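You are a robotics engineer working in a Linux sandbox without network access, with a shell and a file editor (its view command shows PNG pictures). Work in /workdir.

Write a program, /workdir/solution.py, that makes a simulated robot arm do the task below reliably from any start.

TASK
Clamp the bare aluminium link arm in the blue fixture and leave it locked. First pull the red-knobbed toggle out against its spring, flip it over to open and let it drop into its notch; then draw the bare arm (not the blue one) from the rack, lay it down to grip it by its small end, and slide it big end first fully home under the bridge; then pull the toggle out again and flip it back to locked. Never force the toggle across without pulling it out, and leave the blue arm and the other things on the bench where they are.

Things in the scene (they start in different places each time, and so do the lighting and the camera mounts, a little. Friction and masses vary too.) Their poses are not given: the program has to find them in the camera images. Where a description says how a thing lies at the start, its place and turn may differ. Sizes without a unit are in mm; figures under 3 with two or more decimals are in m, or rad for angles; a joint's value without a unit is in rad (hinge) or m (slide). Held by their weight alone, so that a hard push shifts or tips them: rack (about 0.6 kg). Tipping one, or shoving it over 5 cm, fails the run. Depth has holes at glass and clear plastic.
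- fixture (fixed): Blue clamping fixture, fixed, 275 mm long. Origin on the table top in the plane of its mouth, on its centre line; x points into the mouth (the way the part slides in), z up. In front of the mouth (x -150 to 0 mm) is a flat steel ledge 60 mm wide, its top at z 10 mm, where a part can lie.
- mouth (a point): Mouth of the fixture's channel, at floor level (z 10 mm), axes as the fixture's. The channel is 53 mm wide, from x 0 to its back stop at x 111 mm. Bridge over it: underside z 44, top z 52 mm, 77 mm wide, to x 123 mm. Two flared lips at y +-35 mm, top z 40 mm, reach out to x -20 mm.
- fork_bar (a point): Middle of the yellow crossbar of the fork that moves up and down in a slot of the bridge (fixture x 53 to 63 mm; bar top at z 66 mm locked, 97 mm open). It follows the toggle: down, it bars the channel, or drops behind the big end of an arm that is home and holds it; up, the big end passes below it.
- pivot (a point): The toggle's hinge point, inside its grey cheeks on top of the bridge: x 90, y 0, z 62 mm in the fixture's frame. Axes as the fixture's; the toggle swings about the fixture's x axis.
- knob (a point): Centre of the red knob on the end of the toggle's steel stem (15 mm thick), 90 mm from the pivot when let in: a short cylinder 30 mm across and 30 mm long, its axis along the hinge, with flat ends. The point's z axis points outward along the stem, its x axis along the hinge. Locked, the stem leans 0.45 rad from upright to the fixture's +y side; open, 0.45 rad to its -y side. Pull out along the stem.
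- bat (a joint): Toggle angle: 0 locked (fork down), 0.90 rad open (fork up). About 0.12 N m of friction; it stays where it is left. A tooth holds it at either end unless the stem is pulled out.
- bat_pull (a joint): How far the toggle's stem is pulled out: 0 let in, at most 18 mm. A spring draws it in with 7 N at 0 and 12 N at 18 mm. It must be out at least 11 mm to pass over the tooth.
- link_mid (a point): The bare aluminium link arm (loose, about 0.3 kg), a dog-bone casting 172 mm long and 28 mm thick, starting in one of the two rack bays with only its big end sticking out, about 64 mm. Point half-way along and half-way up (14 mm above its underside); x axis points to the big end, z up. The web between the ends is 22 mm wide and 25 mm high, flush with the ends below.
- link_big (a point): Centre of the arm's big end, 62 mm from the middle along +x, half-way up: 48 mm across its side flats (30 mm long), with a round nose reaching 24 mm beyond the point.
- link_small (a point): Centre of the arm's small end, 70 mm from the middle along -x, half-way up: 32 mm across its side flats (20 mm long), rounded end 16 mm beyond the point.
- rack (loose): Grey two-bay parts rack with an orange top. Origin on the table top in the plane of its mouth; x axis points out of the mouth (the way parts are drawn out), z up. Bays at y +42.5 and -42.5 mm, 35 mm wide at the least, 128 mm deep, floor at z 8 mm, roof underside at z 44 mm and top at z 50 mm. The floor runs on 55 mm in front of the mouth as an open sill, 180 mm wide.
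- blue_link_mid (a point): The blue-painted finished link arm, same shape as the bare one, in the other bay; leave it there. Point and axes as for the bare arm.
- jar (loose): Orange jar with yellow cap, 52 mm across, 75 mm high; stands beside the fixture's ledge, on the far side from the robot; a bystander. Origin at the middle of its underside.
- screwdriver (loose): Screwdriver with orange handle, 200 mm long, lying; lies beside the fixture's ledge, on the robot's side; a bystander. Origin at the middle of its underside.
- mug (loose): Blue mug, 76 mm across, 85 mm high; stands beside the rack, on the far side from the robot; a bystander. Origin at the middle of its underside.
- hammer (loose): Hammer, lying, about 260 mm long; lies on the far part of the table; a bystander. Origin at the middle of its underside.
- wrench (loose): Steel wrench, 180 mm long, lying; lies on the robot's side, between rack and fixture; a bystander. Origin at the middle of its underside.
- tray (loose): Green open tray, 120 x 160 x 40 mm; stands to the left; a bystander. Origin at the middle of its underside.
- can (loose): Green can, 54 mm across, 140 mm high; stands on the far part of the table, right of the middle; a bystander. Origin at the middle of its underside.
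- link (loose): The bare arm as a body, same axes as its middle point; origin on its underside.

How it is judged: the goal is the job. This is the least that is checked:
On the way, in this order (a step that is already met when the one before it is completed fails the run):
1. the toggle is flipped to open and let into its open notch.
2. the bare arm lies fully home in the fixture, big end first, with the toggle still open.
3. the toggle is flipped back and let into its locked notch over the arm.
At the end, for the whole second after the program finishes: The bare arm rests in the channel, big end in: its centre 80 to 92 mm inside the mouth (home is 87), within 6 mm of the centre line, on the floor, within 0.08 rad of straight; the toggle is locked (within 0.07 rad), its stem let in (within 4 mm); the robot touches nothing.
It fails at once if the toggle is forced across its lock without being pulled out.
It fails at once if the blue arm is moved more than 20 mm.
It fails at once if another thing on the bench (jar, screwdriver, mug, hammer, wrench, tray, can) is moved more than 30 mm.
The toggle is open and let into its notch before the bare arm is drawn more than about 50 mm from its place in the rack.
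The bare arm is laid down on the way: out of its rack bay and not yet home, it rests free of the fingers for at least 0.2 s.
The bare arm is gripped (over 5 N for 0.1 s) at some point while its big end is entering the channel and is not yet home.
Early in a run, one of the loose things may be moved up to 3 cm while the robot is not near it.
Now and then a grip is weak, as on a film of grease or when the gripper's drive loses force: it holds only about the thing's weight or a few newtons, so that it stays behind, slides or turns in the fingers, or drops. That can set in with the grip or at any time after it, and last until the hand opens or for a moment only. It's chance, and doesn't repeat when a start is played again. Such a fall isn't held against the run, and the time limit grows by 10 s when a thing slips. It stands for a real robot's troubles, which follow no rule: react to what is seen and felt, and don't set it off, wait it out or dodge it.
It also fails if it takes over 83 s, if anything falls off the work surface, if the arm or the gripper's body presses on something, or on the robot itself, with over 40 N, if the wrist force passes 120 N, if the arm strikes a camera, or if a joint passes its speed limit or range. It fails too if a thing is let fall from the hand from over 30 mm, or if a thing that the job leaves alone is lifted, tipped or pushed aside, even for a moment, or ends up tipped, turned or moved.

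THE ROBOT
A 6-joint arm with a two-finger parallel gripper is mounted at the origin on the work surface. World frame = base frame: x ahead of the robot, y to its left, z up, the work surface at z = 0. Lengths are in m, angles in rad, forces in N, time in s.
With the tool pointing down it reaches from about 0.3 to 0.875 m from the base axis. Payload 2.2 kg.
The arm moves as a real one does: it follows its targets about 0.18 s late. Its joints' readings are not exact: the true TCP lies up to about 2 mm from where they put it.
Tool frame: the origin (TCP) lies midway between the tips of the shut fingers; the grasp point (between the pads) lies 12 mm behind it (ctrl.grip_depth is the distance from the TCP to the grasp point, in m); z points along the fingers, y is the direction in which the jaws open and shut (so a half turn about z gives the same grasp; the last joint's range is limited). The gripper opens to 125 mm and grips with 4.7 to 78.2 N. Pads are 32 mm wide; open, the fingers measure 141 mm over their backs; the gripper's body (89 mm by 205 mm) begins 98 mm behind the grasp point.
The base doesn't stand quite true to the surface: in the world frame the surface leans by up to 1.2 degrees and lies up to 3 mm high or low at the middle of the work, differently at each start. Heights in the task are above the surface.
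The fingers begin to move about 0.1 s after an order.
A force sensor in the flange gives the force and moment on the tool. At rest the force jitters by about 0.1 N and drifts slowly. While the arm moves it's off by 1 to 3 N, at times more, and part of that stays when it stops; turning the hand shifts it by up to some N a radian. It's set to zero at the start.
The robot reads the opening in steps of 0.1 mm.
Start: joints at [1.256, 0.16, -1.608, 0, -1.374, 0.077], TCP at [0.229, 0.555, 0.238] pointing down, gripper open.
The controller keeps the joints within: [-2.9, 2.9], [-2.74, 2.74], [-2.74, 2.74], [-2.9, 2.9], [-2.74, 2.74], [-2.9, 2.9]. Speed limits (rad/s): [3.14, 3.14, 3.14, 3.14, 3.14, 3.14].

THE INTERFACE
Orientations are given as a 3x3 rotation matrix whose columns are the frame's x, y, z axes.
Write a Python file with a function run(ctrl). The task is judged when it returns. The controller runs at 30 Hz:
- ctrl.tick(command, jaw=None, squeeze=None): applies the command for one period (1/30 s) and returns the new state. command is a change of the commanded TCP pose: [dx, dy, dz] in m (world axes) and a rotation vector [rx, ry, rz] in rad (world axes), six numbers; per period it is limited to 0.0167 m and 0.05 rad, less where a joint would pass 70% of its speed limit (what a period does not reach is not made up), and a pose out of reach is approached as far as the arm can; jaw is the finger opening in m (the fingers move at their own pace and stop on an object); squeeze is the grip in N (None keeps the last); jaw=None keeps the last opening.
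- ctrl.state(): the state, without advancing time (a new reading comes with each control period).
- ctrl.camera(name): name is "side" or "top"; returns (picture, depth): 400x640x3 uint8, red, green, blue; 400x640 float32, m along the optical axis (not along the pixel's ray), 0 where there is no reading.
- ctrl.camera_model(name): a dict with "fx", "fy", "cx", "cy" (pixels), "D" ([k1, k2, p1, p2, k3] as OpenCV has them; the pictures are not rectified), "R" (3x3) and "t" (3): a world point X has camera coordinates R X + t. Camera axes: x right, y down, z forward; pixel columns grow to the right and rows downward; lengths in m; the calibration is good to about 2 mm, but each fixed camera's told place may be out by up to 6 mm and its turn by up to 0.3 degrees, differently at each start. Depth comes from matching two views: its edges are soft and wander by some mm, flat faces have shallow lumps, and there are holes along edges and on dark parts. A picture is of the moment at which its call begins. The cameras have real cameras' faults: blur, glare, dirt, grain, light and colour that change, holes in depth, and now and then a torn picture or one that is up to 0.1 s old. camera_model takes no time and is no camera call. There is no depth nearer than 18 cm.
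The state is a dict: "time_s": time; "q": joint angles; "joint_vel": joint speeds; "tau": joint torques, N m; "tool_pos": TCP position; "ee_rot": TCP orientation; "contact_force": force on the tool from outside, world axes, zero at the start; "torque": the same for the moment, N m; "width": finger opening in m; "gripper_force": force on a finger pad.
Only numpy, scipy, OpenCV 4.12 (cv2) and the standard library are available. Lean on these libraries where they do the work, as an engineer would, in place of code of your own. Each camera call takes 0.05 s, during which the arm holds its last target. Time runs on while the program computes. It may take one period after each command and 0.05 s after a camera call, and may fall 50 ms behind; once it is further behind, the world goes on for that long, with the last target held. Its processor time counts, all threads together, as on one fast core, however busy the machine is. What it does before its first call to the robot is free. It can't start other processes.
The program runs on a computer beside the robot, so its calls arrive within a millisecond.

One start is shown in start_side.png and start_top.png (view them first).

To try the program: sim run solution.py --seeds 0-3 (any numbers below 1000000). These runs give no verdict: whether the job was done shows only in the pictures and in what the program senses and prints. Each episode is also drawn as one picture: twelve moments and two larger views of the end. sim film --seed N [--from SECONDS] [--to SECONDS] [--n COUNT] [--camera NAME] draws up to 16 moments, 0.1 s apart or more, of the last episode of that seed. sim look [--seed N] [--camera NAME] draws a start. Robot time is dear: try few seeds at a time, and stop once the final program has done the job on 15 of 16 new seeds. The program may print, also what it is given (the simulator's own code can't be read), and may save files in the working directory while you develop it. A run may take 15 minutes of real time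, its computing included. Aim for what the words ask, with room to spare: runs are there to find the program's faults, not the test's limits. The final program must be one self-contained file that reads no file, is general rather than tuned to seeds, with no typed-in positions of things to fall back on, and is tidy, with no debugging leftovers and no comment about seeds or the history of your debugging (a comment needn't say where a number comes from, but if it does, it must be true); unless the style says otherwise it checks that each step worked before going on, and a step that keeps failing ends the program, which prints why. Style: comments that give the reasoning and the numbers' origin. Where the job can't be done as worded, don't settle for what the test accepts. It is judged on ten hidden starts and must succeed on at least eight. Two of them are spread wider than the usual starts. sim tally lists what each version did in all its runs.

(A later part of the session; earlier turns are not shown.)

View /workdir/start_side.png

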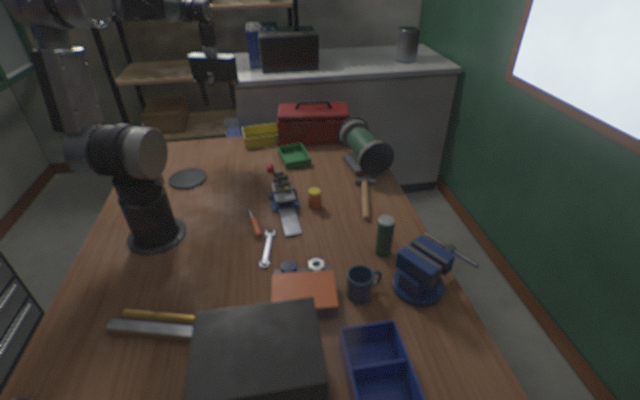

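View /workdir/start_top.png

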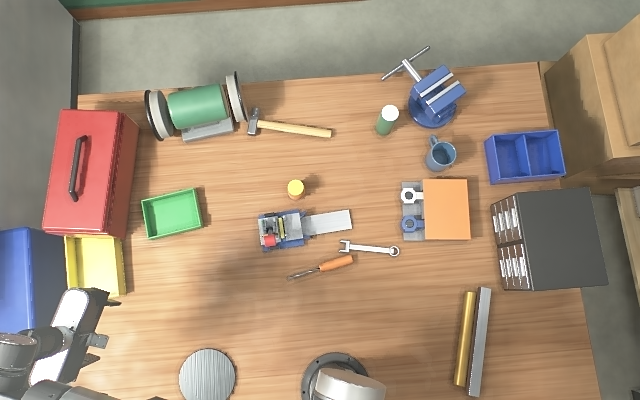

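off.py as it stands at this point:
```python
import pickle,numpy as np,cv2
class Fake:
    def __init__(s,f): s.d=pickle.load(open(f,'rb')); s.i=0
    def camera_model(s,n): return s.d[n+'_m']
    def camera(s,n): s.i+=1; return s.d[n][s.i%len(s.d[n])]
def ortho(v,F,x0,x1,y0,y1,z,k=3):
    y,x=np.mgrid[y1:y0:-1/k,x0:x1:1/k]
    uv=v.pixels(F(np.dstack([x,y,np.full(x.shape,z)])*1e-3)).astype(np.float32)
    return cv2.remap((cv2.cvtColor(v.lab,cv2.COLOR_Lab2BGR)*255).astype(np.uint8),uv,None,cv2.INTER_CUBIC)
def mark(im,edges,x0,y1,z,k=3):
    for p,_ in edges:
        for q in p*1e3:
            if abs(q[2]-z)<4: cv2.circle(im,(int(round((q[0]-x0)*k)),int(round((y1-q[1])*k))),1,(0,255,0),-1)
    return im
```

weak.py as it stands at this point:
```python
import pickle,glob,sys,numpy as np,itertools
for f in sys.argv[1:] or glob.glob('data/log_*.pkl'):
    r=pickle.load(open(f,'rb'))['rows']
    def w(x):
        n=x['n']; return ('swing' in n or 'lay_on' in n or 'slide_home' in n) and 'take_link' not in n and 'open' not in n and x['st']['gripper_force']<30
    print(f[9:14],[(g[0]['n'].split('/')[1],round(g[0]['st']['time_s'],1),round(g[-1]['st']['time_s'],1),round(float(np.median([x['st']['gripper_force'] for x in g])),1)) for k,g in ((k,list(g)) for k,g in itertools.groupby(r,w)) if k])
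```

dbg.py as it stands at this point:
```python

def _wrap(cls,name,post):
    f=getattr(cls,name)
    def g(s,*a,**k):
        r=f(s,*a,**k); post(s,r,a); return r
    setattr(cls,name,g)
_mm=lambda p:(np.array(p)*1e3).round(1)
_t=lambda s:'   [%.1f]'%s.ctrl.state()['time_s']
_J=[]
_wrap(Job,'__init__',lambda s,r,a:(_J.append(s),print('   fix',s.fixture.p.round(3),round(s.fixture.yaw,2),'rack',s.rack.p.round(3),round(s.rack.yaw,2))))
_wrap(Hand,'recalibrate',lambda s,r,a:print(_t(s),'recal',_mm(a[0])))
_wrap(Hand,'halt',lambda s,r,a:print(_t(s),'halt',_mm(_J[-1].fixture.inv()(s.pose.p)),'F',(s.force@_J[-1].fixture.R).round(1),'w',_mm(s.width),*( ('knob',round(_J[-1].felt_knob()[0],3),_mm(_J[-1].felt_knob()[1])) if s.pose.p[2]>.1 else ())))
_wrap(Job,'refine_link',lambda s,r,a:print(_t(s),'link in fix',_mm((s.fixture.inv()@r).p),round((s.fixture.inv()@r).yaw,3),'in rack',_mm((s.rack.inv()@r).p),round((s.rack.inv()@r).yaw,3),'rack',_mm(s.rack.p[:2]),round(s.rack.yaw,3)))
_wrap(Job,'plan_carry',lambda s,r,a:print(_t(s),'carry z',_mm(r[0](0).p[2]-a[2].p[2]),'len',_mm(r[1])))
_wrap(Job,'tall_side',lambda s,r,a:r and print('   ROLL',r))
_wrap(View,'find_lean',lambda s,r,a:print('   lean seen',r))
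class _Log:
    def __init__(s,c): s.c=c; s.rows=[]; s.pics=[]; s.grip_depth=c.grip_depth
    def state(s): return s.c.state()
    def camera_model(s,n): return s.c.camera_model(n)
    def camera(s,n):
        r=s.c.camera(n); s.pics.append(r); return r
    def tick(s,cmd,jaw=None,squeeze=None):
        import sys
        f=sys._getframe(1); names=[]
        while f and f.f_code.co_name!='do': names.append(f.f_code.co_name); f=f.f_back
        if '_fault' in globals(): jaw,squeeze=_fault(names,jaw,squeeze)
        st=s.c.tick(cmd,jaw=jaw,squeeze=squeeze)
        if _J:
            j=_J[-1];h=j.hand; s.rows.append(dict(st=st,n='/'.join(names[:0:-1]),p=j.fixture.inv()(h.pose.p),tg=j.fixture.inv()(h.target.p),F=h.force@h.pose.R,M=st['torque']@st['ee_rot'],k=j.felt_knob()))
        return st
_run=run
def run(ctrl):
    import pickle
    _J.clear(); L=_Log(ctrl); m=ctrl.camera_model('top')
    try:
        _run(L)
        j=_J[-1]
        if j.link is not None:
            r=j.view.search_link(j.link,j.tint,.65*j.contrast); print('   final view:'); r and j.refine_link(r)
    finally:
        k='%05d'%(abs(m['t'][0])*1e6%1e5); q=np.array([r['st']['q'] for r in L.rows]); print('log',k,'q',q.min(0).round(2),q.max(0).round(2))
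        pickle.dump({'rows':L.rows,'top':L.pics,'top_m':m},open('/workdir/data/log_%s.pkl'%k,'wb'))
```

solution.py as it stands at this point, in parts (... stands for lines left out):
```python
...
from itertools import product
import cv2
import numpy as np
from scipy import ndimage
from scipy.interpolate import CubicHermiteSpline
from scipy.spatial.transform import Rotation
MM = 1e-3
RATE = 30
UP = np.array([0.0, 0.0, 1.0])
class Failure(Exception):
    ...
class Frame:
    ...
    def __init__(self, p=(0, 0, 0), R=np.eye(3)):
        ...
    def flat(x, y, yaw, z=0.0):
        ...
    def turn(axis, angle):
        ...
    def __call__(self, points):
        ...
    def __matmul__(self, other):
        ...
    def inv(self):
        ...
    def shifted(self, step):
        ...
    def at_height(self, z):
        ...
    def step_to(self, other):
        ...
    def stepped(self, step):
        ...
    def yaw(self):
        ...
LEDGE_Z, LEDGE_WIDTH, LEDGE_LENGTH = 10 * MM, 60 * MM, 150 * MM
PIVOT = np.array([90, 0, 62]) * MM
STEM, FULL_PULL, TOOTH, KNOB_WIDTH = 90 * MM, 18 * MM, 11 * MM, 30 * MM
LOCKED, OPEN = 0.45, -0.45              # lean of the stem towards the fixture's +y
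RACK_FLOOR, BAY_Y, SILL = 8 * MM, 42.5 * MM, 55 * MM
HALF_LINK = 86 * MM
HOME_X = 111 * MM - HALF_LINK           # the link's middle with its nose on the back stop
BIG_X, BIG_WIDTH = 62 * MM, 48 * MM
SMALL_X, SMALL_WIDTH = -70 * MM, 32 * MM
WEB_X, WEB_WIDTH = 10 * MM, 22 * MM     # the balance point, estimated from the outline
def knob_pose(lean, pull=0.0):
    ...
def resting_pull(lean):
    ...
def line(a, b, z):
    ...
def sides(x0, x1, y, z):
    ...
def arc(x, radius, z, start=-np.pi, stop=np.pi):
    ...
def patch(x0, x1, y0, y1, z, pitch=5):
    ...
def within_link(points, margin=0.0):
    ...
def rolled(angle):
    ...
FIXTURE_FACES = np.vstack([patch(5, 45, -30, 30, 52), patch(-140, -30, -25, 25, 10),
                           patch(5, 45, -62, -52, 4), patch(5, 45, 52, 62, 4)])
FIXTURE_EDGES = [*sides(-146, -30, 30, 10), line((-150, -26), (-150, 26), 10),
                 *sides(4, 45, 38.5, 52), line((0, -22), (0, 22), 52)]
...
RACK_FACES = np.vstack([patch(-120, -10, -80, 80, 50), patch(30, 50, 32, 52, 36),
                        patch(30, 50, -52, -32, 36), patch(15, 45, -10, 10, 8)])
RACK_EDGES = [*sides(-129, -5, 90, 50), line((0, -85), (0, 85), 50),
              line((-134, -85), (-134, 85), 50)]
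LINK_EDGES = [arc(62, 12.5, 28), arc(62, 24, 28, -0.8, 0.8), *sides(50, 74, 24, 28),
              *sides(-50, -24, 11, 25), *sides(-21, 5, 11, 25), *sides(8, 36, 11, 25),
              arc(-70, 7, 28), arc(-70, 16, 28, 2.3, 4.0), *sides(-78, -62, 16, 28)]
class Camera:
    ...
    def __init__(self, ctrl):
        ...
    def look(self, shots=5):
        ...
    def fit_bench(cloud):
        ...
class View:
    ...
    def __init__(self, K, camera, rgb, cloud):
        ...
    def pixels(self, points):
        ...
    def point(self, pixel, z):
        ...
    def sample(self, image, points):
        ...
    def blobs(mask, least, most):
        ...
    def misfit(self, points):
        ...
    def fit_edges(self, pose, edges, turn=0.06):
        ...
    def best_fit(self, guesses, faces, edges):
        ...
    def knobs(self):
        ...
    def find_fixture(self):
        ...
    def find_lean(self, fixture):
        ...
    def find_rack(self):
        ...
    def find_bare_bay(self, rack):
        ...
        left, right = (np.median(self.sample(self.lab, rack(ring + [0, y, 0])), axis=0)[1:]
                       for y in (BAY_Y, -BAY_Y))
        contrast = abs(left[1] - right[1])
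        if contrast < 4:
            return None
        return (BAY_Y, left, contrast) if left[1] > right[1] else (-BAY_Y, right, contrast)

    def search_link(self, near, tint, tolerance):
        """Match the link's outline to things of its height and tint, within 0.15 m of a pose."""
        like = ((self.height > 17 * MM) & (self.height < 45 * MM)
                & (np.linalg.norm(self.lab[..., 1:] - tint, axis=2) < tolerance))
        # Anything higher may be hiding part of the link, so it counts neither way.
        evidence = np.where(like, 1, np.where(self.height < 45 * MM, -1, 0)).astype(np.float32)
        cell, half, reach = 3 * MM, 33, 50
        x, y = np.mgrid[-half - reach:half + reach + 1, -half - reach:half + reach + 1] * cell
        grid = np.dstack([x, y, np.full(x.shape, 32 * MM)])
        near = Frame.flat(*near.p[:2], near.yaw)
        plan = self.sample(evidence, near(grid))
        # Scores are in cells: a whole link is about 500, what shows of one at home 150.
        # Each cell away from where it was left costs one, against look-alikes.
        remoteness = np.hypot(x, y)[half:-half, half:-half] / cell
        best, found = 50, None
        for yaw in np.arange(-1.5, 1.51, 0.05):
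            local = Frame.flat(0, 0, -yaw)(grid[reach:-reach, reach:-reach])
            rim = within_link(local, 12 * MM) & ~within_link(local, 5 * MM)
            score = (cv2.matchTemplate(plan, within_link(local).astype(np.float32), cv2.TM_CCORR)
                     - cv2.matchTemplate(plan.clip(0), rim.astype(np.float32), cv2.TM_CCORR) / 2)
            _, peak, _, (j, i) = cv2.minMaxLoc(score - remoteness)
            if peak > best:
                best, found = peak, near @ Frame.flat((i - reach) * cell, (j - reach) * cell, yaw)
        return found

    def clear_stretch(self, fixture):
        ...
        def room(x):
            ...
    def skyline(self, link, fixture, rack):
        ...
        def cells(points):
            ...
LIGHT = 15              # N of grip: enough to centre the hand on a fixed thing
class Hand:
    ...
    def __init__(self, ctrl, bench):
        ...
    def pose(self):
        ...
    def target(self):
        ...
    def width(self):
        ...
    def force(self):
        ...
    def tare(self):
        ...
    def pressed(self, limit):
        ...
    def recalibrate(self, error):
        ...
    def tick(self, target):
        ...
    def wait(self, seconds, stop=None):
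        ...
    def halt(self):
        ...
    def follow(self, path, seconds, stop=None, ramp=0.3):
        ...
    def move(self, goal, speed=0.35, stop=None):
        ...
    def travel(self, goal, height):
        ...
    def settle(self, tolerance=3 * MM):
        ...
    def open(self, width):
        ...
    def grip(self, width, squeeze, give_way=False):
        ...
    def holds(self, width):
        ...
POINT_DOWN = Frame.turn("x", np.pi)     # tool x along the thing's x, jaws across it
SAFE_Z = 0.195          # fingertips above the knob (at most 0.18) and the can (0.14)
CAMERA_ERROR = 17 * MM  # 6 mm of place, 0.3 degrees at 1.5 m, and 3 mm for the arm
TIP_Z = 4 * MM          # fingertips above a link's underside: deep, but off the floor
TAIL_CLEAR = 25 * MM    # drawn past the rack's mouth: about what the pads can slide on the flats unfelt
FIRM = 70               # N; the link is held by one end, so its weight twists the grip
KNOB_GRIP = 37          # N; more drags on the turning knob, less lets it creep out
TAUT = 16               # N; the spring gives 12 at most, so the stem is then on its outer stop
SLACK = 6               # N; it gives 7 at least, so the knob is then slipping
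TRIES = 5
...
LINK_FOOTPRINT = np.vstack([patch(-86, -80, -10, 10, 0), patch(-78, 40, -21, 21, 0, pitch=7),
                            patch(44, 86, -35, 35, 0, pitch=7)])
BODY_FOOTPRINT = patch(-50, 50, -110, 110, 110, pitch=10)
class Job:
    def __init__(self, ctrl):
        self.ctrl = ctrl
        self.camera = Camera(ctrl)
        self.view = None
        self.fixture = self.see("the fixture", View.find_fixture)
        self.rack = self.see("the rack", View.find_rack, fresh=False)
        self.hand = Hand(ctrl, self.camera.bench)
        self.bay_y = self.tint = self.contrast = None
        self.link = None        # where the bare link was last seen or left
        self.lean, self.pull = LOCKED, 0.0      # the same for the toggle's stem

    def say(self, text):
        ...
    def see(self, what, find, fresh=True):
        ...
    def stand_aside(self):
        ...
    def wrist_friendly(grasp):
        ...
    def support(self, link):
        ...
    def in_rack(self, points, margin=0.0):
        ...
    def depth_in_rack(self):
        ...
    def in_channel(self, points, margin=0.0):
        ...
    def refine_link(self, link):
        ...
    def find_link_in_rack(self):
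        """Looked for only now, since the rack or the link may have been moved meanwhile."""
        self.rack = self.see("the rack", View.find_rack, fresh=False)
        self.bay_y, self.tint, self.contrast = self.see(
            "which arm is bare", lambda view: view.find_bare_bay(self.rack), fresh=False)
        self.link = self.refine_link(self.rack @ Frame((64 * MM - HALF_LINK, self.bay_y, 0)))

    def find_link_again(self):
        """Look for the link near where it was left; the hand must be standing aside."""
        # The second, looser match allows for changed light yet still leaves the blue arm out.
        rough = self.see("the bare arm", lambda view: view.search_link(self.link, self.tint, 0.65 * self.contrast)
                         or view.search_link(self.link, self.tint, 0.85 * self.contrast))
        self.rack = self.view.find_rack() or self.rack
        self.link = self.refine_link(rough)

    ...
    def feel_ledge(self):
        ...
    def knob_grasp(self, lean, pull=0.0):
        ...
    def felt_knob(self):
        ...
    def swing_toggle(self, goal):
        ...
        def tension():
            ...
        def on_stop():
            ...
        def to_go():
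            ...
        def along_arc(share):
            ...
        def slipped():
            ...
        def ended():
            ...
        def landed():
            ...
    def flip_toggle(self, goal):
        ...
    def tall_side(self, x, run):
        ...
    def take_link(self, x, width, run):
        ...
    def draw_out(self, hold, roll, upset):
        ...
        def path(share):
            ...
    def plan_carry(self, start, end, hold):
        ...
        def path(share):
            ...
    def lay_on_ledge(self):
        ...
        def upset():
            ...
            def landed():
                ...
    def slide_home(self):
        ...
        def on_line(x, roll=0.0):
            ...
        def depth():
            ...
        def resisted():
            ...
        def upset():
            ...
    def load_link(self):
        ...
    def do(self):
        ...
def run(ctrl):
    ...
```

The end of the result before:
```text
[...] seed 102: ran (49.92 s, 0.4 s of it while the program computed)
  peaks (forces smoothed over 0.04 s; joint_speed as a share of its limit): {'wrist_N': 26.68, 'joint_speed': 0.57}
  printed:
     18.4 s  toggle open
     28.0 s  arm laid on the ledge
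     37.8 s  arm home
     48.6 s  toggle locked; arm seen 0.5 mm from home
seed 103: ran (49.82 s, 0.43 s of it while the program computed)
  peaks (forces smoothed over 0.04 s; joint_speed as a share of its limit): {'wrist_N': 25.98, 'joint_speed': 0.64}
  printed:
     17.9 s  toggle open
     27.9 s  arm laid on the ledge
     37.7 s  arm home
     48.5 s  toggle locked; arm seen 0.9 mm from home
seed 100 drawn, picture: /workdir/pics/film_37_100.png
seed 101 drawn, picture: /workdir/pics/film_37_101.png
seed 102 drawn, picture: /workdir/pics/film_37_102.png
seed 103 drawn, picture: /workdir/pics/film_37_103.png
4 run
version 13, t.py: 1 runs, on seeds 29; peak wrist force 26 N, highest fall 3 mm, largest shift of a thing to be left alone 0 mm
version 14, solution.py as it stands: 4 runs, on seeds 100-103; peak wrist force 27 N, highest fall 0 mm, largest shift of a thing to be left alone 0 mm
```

```bash
cd /workdir; sim run solution.py --seeds 104-109; sim tally | tail -1
```

View /workdir/pics/film_37_100.png

```text
seed 104: ran (50.51 s, 0.49 s of it while the program computed)
  peaks (forces smoothed over 0.04 s; joint_speed as a share of its limit): {'wrist_N': 23.22, 'joint_speed': 0.56}
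  printed:
     18.4 s  toggle open
     28.4 s  arm laid on the ledge
     38.2 s  arm home
    Stopped: the toggle is locked, but the arm is not seen at home.
seed 105: ran (50.48 s, 0.46 s of it while the program computed)
  peaks (forces smoothed over 0.04 s; joint_speed as a share of its limit): {'wrist_N': 24.08, 'joint_speed': 0.54}
  printed:
     18.4 s  toggle open
     28.6 s  arm laid on the ledge
     38.4 s  arm home
     49.2 s  toggle locked; arm seen 0.5 mm from home
seed 106: ran (50.91 s, 0.42 s of it while the program computed)
  peaks (forces smoothed over 0.04 s; joint_speed as a share of its limit): {'wrist_N': 28.54, 'joint_speed': 0.55}
  printed:
     18.7 s  toggle open
     28.8 s  arm laid on the ledge
     38.8 s  arm home
     49.6 s  toggle locked; arm seen 0.5 mm from home
seed 107: ran (49.89 s, 0.44 s of it while the program computed)
  peaks (forces smoothed over 0.04 s; joint_speed as a share of its limit): {'wrist_N': 28.49, 'joint_speed': 0.54}
  printed:
     18.1 s  toggle open
     27.9 s  arm laid on the ledge
     37.8 s  arm home
     48.6 s  toggle locked; arm seen 0.2 mm from home
seed 108: ran (50.63 s, 0.42 s of it while the program computed)
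  peaks (forces smoothed over 0.04 s; joint_speed as a share of its limit): {'wrist_N': 25.29, 'joint_speed': 0.63}
  printed:
     18.4 s  toggle open
     28.7 s  arm laid on the ledge
     38.5 s  arm home
     49.3 s  toggle locked; arm seen 0.1 mm from home
seed 109: ran (49.74 s, 0.39 s of it while the program computed)
  peaks (forces smoothed over 0.04 s; joint_speed as a share of its limit): {'wrist_N': 25.11, 'joint_speed': 0.6}
  printed:
     18.1 s  toggle open
     28.1 s  arm laid on the ledge
     37.7 s  arm home
     48.4 s  toggle locked; arm seen 0.3 mm from home
seed 104 drawn, picture: /workdir/pics/film_43_104.png
seed 105 drawn, picture: /workdir/pics/film_43_105.png
seed 106 drawn, picture: /workdir/pics/film_43_106.png
seed 107 drawn, picture: /workdir/pics/film_43_107.png
seed 108 drawn, picture: /workdir/pics/film_43_108.png
seed 109 drawn, picture: /workdir/pics/film_43_109.png
6 run
version 14, solution.py as it stands: 10 runs, on seeds 100-109; peak wrist force 28 N, highest fall 0 mm, largest shift of a thing to be left alone 0 mm
```

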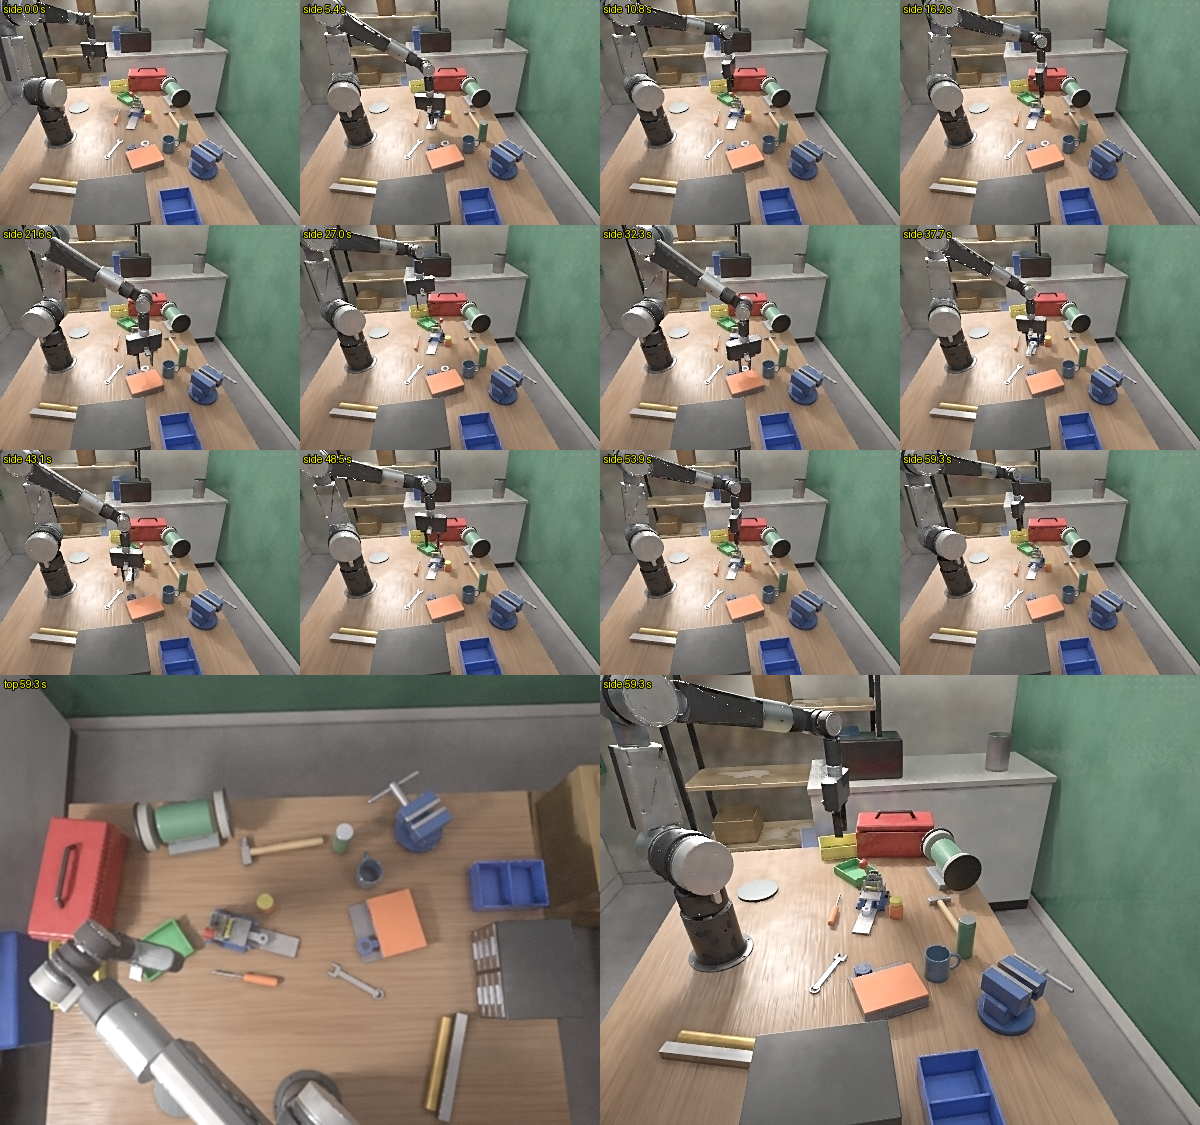

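View /workdir/pics/film_43_104.png

```bash
cd /workdir; cp pics/film_43_104.png keep104.png; cat solution.py dbg.py > t.py; sim run t.py --seeds 104 | grep -v recal
```

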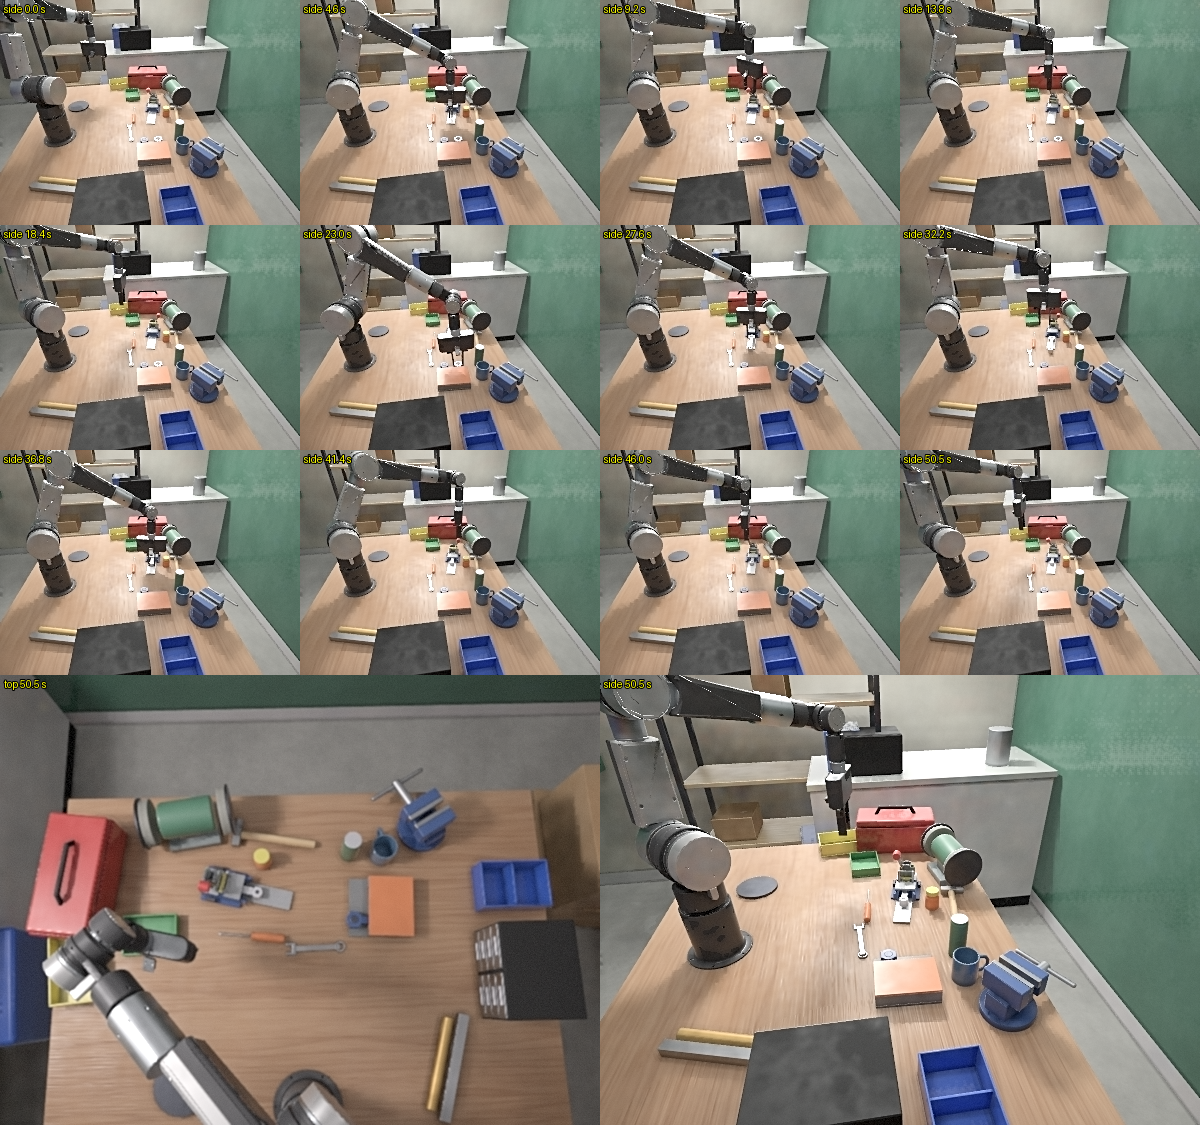

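```text
seed 104: ran (50.65 s, 0.67 s of it while the program computed)
  peaks (forces smoothed over 0.04 s; joint_speed as a share of its limit): {'wrist_N': 23.22, 'joint_speed': 0.56}
  printed:
       fix [0.625 0.184 0.   ] 1.34 rack [ 0.565 -0.194  0.   ] 1.52
       [5.5] halt [-94.7  -0.8  17.8] F [ 0.7  0.2 10.8] w 10.0
       [12.9] halt [ 89.8  47.2 148.3] F [  0.6  -9.8 -18.8] w 30.0 knob 0.45 18.6
       [15.2] halt [ 90.3 -50.4 150.5] F [ 0.  11.5 -8.9] w 29.9 knob -0.468 22.0
       [16.1] halt [ 89.9 -42.7 135.1] F [ 1.1  7.2 -5.2] w 29.9 knob -0.468 4.7
       lean seen -0.44
     18.4 s  toggle open
       [18.4] link in fix [-395.2  -75.1    8. ] 0.185 in rack [-21.  -42.6   8. ] -0.001 rack [ 564.6 -194.3] 1.522
       ROLL -1.0
       [25.2] carry z 23.0 len 161.1
     28.4 s  arm laid on the ledge
       [30.9] link in fix [-119.    -0.4   10. ] -0.005 in rack [263.7 -20.5  10. ] -0.192 rack [ 564.7 -193.9] 1.523
       [37.8] halt [-45.1   0.7  15. ] F [-10.5  -0.8  -1.4] w 31.7
     38.1 s  arm home
       [43.5] halt [ 89.8 -45.9 148.9] F [  0.4   4.1 -20.7] w 29.9 knob -0.438 18.6
       [45.9] halt [ 89.3  49.8 149.2] F [ -2.7 -15.6  -7. ] w 29.9 knob 0.469 20.7
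       [46.7] halt [ 89.4  40.7 133.7] F [-1.6 -4.5 -3.2] w 29.9 knob 0.455 2.6
       lean seen 0.43
       [49.1] link in fix [ 180.5 -111.8    0. ] 0.337 in rack [ 538.  -183.2    0. ] 0.154 rack [ 564.8 -193.8] 1.519
    Stopped: the toggle is locked, but the arm is not seen at home.
       final view:
       [49.2] link in fix [ 180.2 -112.2    0. ] 0.335 in rack [ 537.7 -183.5    0. ] 0.152 rack [ 564.8 -193.8] 1.519
    log 23866 q [-0.19 -0.02 -1.85 -0.02 -1.4  -1.73] [ 1.26  0.59 -1.22  0.16 -0.93  0.99]
seed 104 drawn, picture: /workdir/pics/film_44_104.png
1 run
```

```bash
cd /workdir; cat > ed.py <<'E'
s=open('solution.py').read()
def rep(a,b):
    global s
    assert s.count(a)==1,a
    s=s.replace(a,b)
rep('''    def search_link(self, near, tint, tolerance):
        """Match the link's outline to things of its height and tint, within 0.15 m of a pose."""
        like = ((self.height > 17 * MM) & (self.height < 45 * MM)
''','''    def backdrop(self, link):
        """Each pixel's height as it would be with the link taken away."""
        itself = within_link(link.inv()(self.xyz), 12 * MM) & (self.height < 45 * MM)
        return np.where(itself, 0, np.nan_to_num(self.height))

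    def search_link(self, near, backdrop, tint, tolerance):
        """Match the link's outline to things of its height and tint, within 0.15 m of a pose.

        They must stand above the backdrop, which rules out the bench's other grey things.
        """
        like = ((self.height > np.maximum(17 * MM, backdrop + 8 * MM)) & (self.height < 45 * MM)
''')
rep("self.bay_y = self.tint = self.contrast = None","self.bay_y = self.tint = self.contrast = self.backdrop = None")
rep("self.bay_y, 0)))\n\n    def find_link_again","self.bay_y, 0)))\n        self.backdrop = self.view.backdrop(self.link)\n\n    def find_link_again")
i=s.index("        # The second, looser");j=s.index("        self.rack = self.view.find_rack() or")
s=s[:i]+'''        # The tint may drift with the light, but not as far as the blue arm's.
        rough = self.see("the bare arm", lambda view: view.search_link(
            self.link, self.backdrop, self.tint, 0.8 * self.contrast))
'''+s[j:]
open('solution.py','w').write(s)
E
python3 ed.py; sed -i 's/search_link(j.link,j.tint,.65/search_link(j.link,j.backdrop,j.tint,.8/' dbg.py
cat > v7.py <<'E'
from solution import *; from off import *; import glob
for f in sorted(glob.glob('data/log_*.pkl')):
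    k=Fake(f); k.i=-1; c=Camera(k); vs=[c.look() for _ in range(len(k.d['top'])//5)]
    j=Job.__new__(Job); j.fixture=F=vs[0].find_fixture(); j.view=vs[1]; j.find_link_in_rack(); out=[]
    for n,v in enumerate(vs[1:]):
        j.view=v; res=set()
        for near in (j.link,F@Frame((-.12,0,0)),F@Frame((.025,0,0))):
            r=v.search_link(near,j.backdrop,j.tint,.8*j.contrast)
            if r: res.add(tuple(int(x) for x in (F.inv()(j.refine_link(r).p)[:2]*500).round()*2))
        out.append(res)
    print(f[9:14],out)
E
python3 v7.py
```

```text
06195 [{(-434, 6)}, {(-120, 0)}, {(26, 0)}]
07725 [{(-428, -18)}, {(-428, -18)}, {(-330, -10)}, {(-120, -4)}, {(26, 0)}]
08957 [{(-412, 36)}, {(-120, -2)}, {(26, 0)}]
12711 [{(-378, 6)}, {(-122, 0)}, {(24, 0)}]
15319 [{(-432, 0)}, {(-120, -2)}, {(12, 0)}, {(26, 0)}]
17199 [{(-372, 80)}, {(-122, 0)}, {(24, 0)}]
23018 [{(-344, 78)}, {(-344, 78)}]
23866 [{(-396, -74)}, {(-118, 0), (-120, 0)}, {(26, 0)}, {(26, 0)}]
42583 [{(-350, 44)}, {(-300, 46), (-264, 46)}, {(-122, 0)}, {(26, 0)}]
48411 [{(-348, -196)}, {(-120, 0)}, {(26, 0)}]
57440 [{(-354, -158)}, {(-120, 0)}, {(26, 0)}]
63186 [{(-380, 164)}, {(-202, 46)}, {(-204, 42)}, {(-120, 0)}, {(24, 0)}, {(24, 0)}]
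93020 [{(-374, -110)}, {(-120, 0)}, {(24, 0)}]
```

```bash
cd /workdir; sim run solution.py --seeds 200-207 | grep -v drawn; sim tally | tail -1
```

```text
seed 200: ran (50.2 s, 0.45 s of it while the program computed)
  peaks (forces smoothed over 0.04 s; joint_speed as a share of its limit): {'wrist_N': 25.04, 'joint_speed': 0.58}
  printed:
     18.4 s  toggle open
     28.3 s  arm laid on the ledge
     38.0 s  arm home
     48.9 s  toggle locked; arm seen 0.6 mm from home
seed 201: ran (50.53 s, 0.45 s of it while the program computed)
  peaks (forces smoothed over 0.04 s; joint_speed as a share of its limit): {'wrist_N': 25.11, 'joint_speed': 0.56}
  printed:
     18.3 s  toggle open
     28.4 s  arm laid on the ledge
     38.5 s  arm home
     49.2 s  toggle locked; arm seen 0.5 mm from home
seed 202: ran (50.95 s, 0.5 s of it while the program computed)
  peaks (forces smoothed over 0.04 s; joint_speed as a share of its limit): {'wrist_N': 25.43, 'joint_speed': 0.49}
  printed:
     18.4 s  toggle open
     28.7 s  arm laid on the ledge
     38.7 s  arm home
     49.6 s  toggle locked; arm seen 0.3 mm from home
seed 203: ran (50.14 s, 0.42 s of it while the program computed)
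  peaks (forces smoothed over 0.04 s; joint_speed as a share of its limit): {'wrist_N': 26.96, 'joint_speed': 0.58}
  printed:
     18.4 s  toggle open
     28.2 s  arm laid on the ledge
     38.0 s  arm home
     48.8 s  toggle locked; arm seen 0.9 mm from home
seed 204: ran (50.29 s, 0.38 s of it while the program computed)
  peaks (forces smoothed over 0.04 s; joint_speed as a share of its limit): {'wrist_N': 24.71, 'joint_speed': 0.56}
  printed:
     18.6 s  toggle open
     28.5 s  arm laid on the ledge
     38.2 s  arm home
     49.0 s  toggle locked; arm seen 0.4 mm from home
seed 205: ran (50.55 s, 0.5 s of it while the program computed)
  peaks (forces smoothed over 0.04 s; joint_speed as a share of its limit): {'wrist_N': 24.27, 'joint_speed': 0.54}
  printed:
     18.4 s  toggle open
     28.8 s  arm laid on the ledge
     38.5 s  arm home
     49.2 s  toggle locked; arm seen 0.2 mm from home
seed 206: ran (49.6 s, 0.48 s of it while the program computed)
  peaks (forces smoothed over 0.04 s; joint_speed as a share of its limit): {'wrist_N': 26.0, 'joint_speed': 0.6}
  printed:
     18.3 s  toggle open
     27.7 s  arm laid on the ledge
     37.5 s  arm home
     48.3 s  toggle locked; arm seen 0.2 mm from home
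seed 207: ran (49.91 s, 0.42 s of it while the program computed)
  peaks (forces smoothed over 0.04 s; joint_speed as a share of its limit): {'wrist_N': 26.18, 'joint_speed': 0.64}
  printed:
     18.5 s  toggle open
     28.3 s  arm laid on the ledge
     37.8 s  arm home
     48.6 s  toggle locked; arm seen 0.6 mm from home
8 run
version 16, solution.py as it stands: 8 runs, on seeds 200-207; peak wrist force 27 N, highest fall 0 mm, largest shift of a thing to be left alone 0 mm
```

```bash
cd /workdir; sim run solution.py --seeds 208-215 | grep -v drawn; sim tally | tail -1; python3 - <<'E'
import glob,cv2,numpy as np
ims=[]
for s in range(200,216):
    im=cv2.imread(glob.glob(f'/workdir/pics/film_*_{s}.png')[0])[820:1030,160:480]; im=cv2.resize(im,None,fx=1.5,fy=1.5,interpolation=cv2.INTER_CUBIC); cv2.putText(im,str(s),(200,305),0,.7,(255,255,255),2); ims.append(im)
cv2.imwrite('/workdir/a.png',np.vstack([np.hstack(ims[i:i+4]) for i in range(0,16,4)]))
E
```

View /workdir/a.png

```text
seed 208: ran (50.16 s, 0.47 s of it while the program computed)
  peaks (forces smoothed over 0.04 s; joint_speed as a share of its limit): {'wrist_N': 24.23, 'joint_speed': 0.57}
  printed:
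     18.6 s  toggle open
     28.0 s  arm laid on the ledge
     38.0 s  arm home
     48.9 s  toggle locked; arm seen 0.3 mm from home
seed 209: ran (50.33 s, 0.51 s of it while the program computed)
  peaks (forces smoothed over 0.04 s; joint_speed as a share of its limit): {'wrist_N': 30.1, 'joint_speed': 0.61}
  printed:
     18.6 s  toggle open
     28.4 s  arm laid on the ledge
     38.3 s  arm home
     49.0 s  toggle locked; arm seen 0.4 mm from home
seed 210: ran (49.84 s, 0.39 s of it while the program computed)
  peaks (forces smoothed over 0.04 s; joint_speed as a share of its limit): {'wrist_N': 26.28, 'joint_speed': 0.47}
  printed:
     18.3 s  toggle open
     27.8 s  arm laid on the ledge
     37.7 s  arm home
     48.5 s  toggle locked; arm seen 0.2 mm from home
seed 211: ran (49.24 s, 0.49 s of it while the program computed)
  peaks (forces smoothed over 0.04 s; joint_speed as a share of its limit): {'wrist_N': 24.92, 'joint_speed': 0.54}
  printed:
     18.0 s  toggle open
     27.3 s  arm laid on the ledge
     37.1 s  arm home
     47.9 s  toggle locked; arm seen 0.5 mm from home
seed 212: ran (49.8 s, 0.42 s of it while the program computed)
  peaks (forces smoothed over 0.04 s; joint_speed as a share of its limit): {'wrist_N': 26.81, 'joint_speed': 0.46}
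  printed:
     18.3 s  toggle open
     27.7 s  arm laid on the ledge
     37.7 s  arm home
     48.5 s  toggle locked; arm seen 0.4 mm from home
seed 213: ran (49.94 s, 0.36 s of it while the program computed)
  peaks (forces smoothed over 0.04 s; joint_speed as a share of its limit): {'wrist_N': 25.81, 'joint_speed': 0.53}
  printed:
     18.5 s  toggle open
     28.0 s  arm laid on the ledge
     37.8 s  arm home
     48.6 s  toggle locked; arm seen 0.4 mm from home
seed 214: ran (49.9 s, 0.45 s of it while the program computed)
  peaks (forces smoothed over 0.04 s; joint_speed as a share of its limit): {'wrist_N': 26.65, 'joint_speed': 0.48}
  printed:
     18.3 s  toggle open
     27.9 s  arm laid on the ledge
     37.8 s  arm home
     48.6 s  toggle locked; arm seen 0.6 mm from home
seed 215: ran (50.05 s, 0.47 s of it while the program computed)
  peaks (forces smoothed over 0.04 s; joint_speed as a share of its limit): {'wrist_N': 24.99, 'joint_speed': 0.46}
  printed:
     18.4 s  toggle open
     28.1 s  arm laid on the ledge
     37.9 s  arm home
     48.8 s  toggle locked; arm seen 0.4 mm from home
8 run
version 16, solution.py as it stands: 16 runs, on seeds 200-215; peak wrist force 30 N, highest fall 0 mm, largest shift of a thing to be left alone 0 mm
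```

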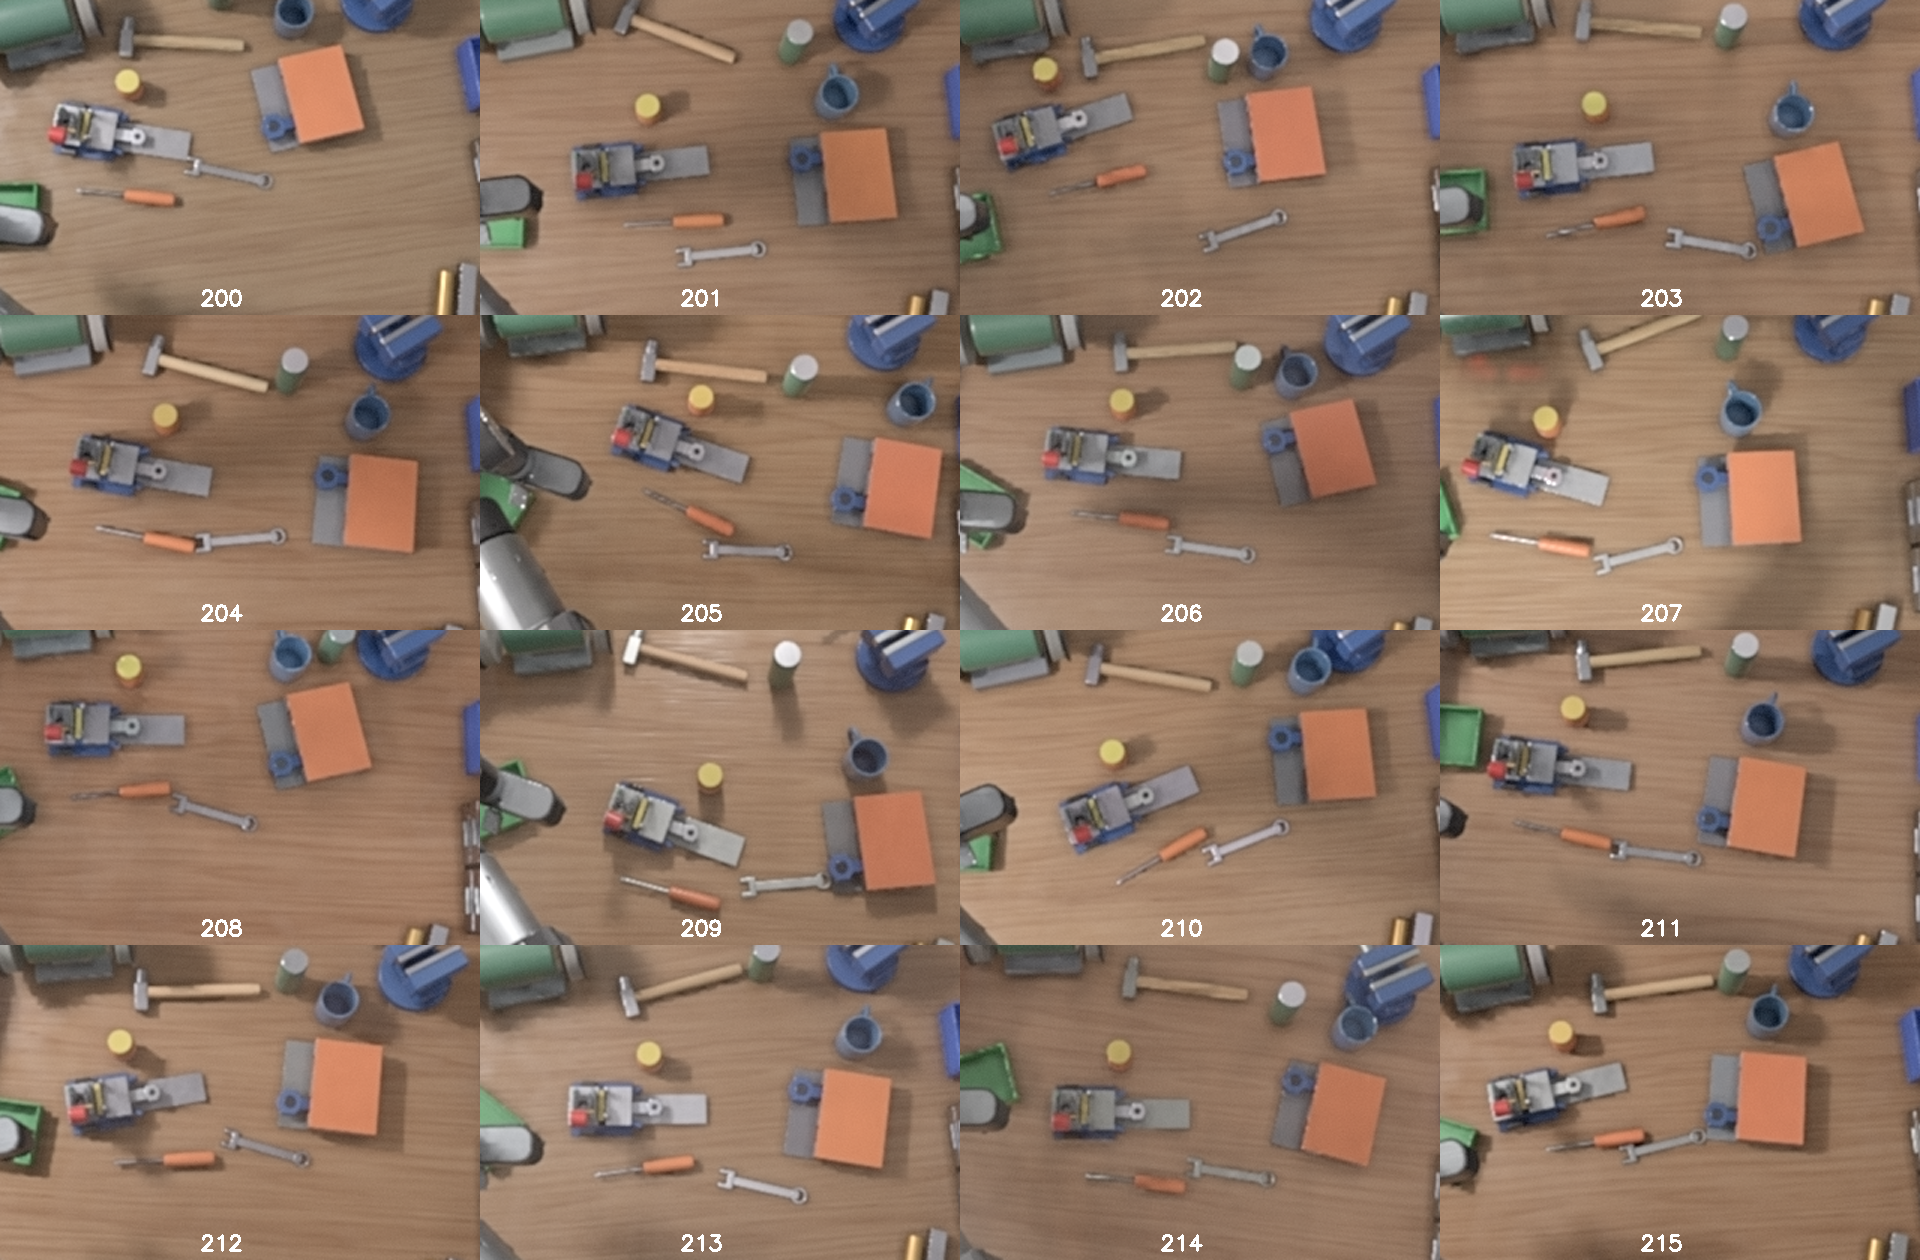

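```bash
cd /workdir; mkdir -p dev; mv cap.py dbg.py e1.py e1b.py ed.py fault.py k.py logw.py off.py pl.py t.py tog.py v?.py vis.py weak.py a.png b.png keep104.png looks.txt data dev/; rm -rf __pycache__; grep -n -i "seed\|debug\|pickle\|/workdir" solution.py; ls; sim tally | tail -1
```

```text
dev
pics
solution.py
start_side.png
start_top.png
version 16, solution.py as it stands: 16 runs, on seeds 200-215; peak wrist force 30 N, highest fall 0 mm, largest shift of a thing to be left alone 0 mm
```

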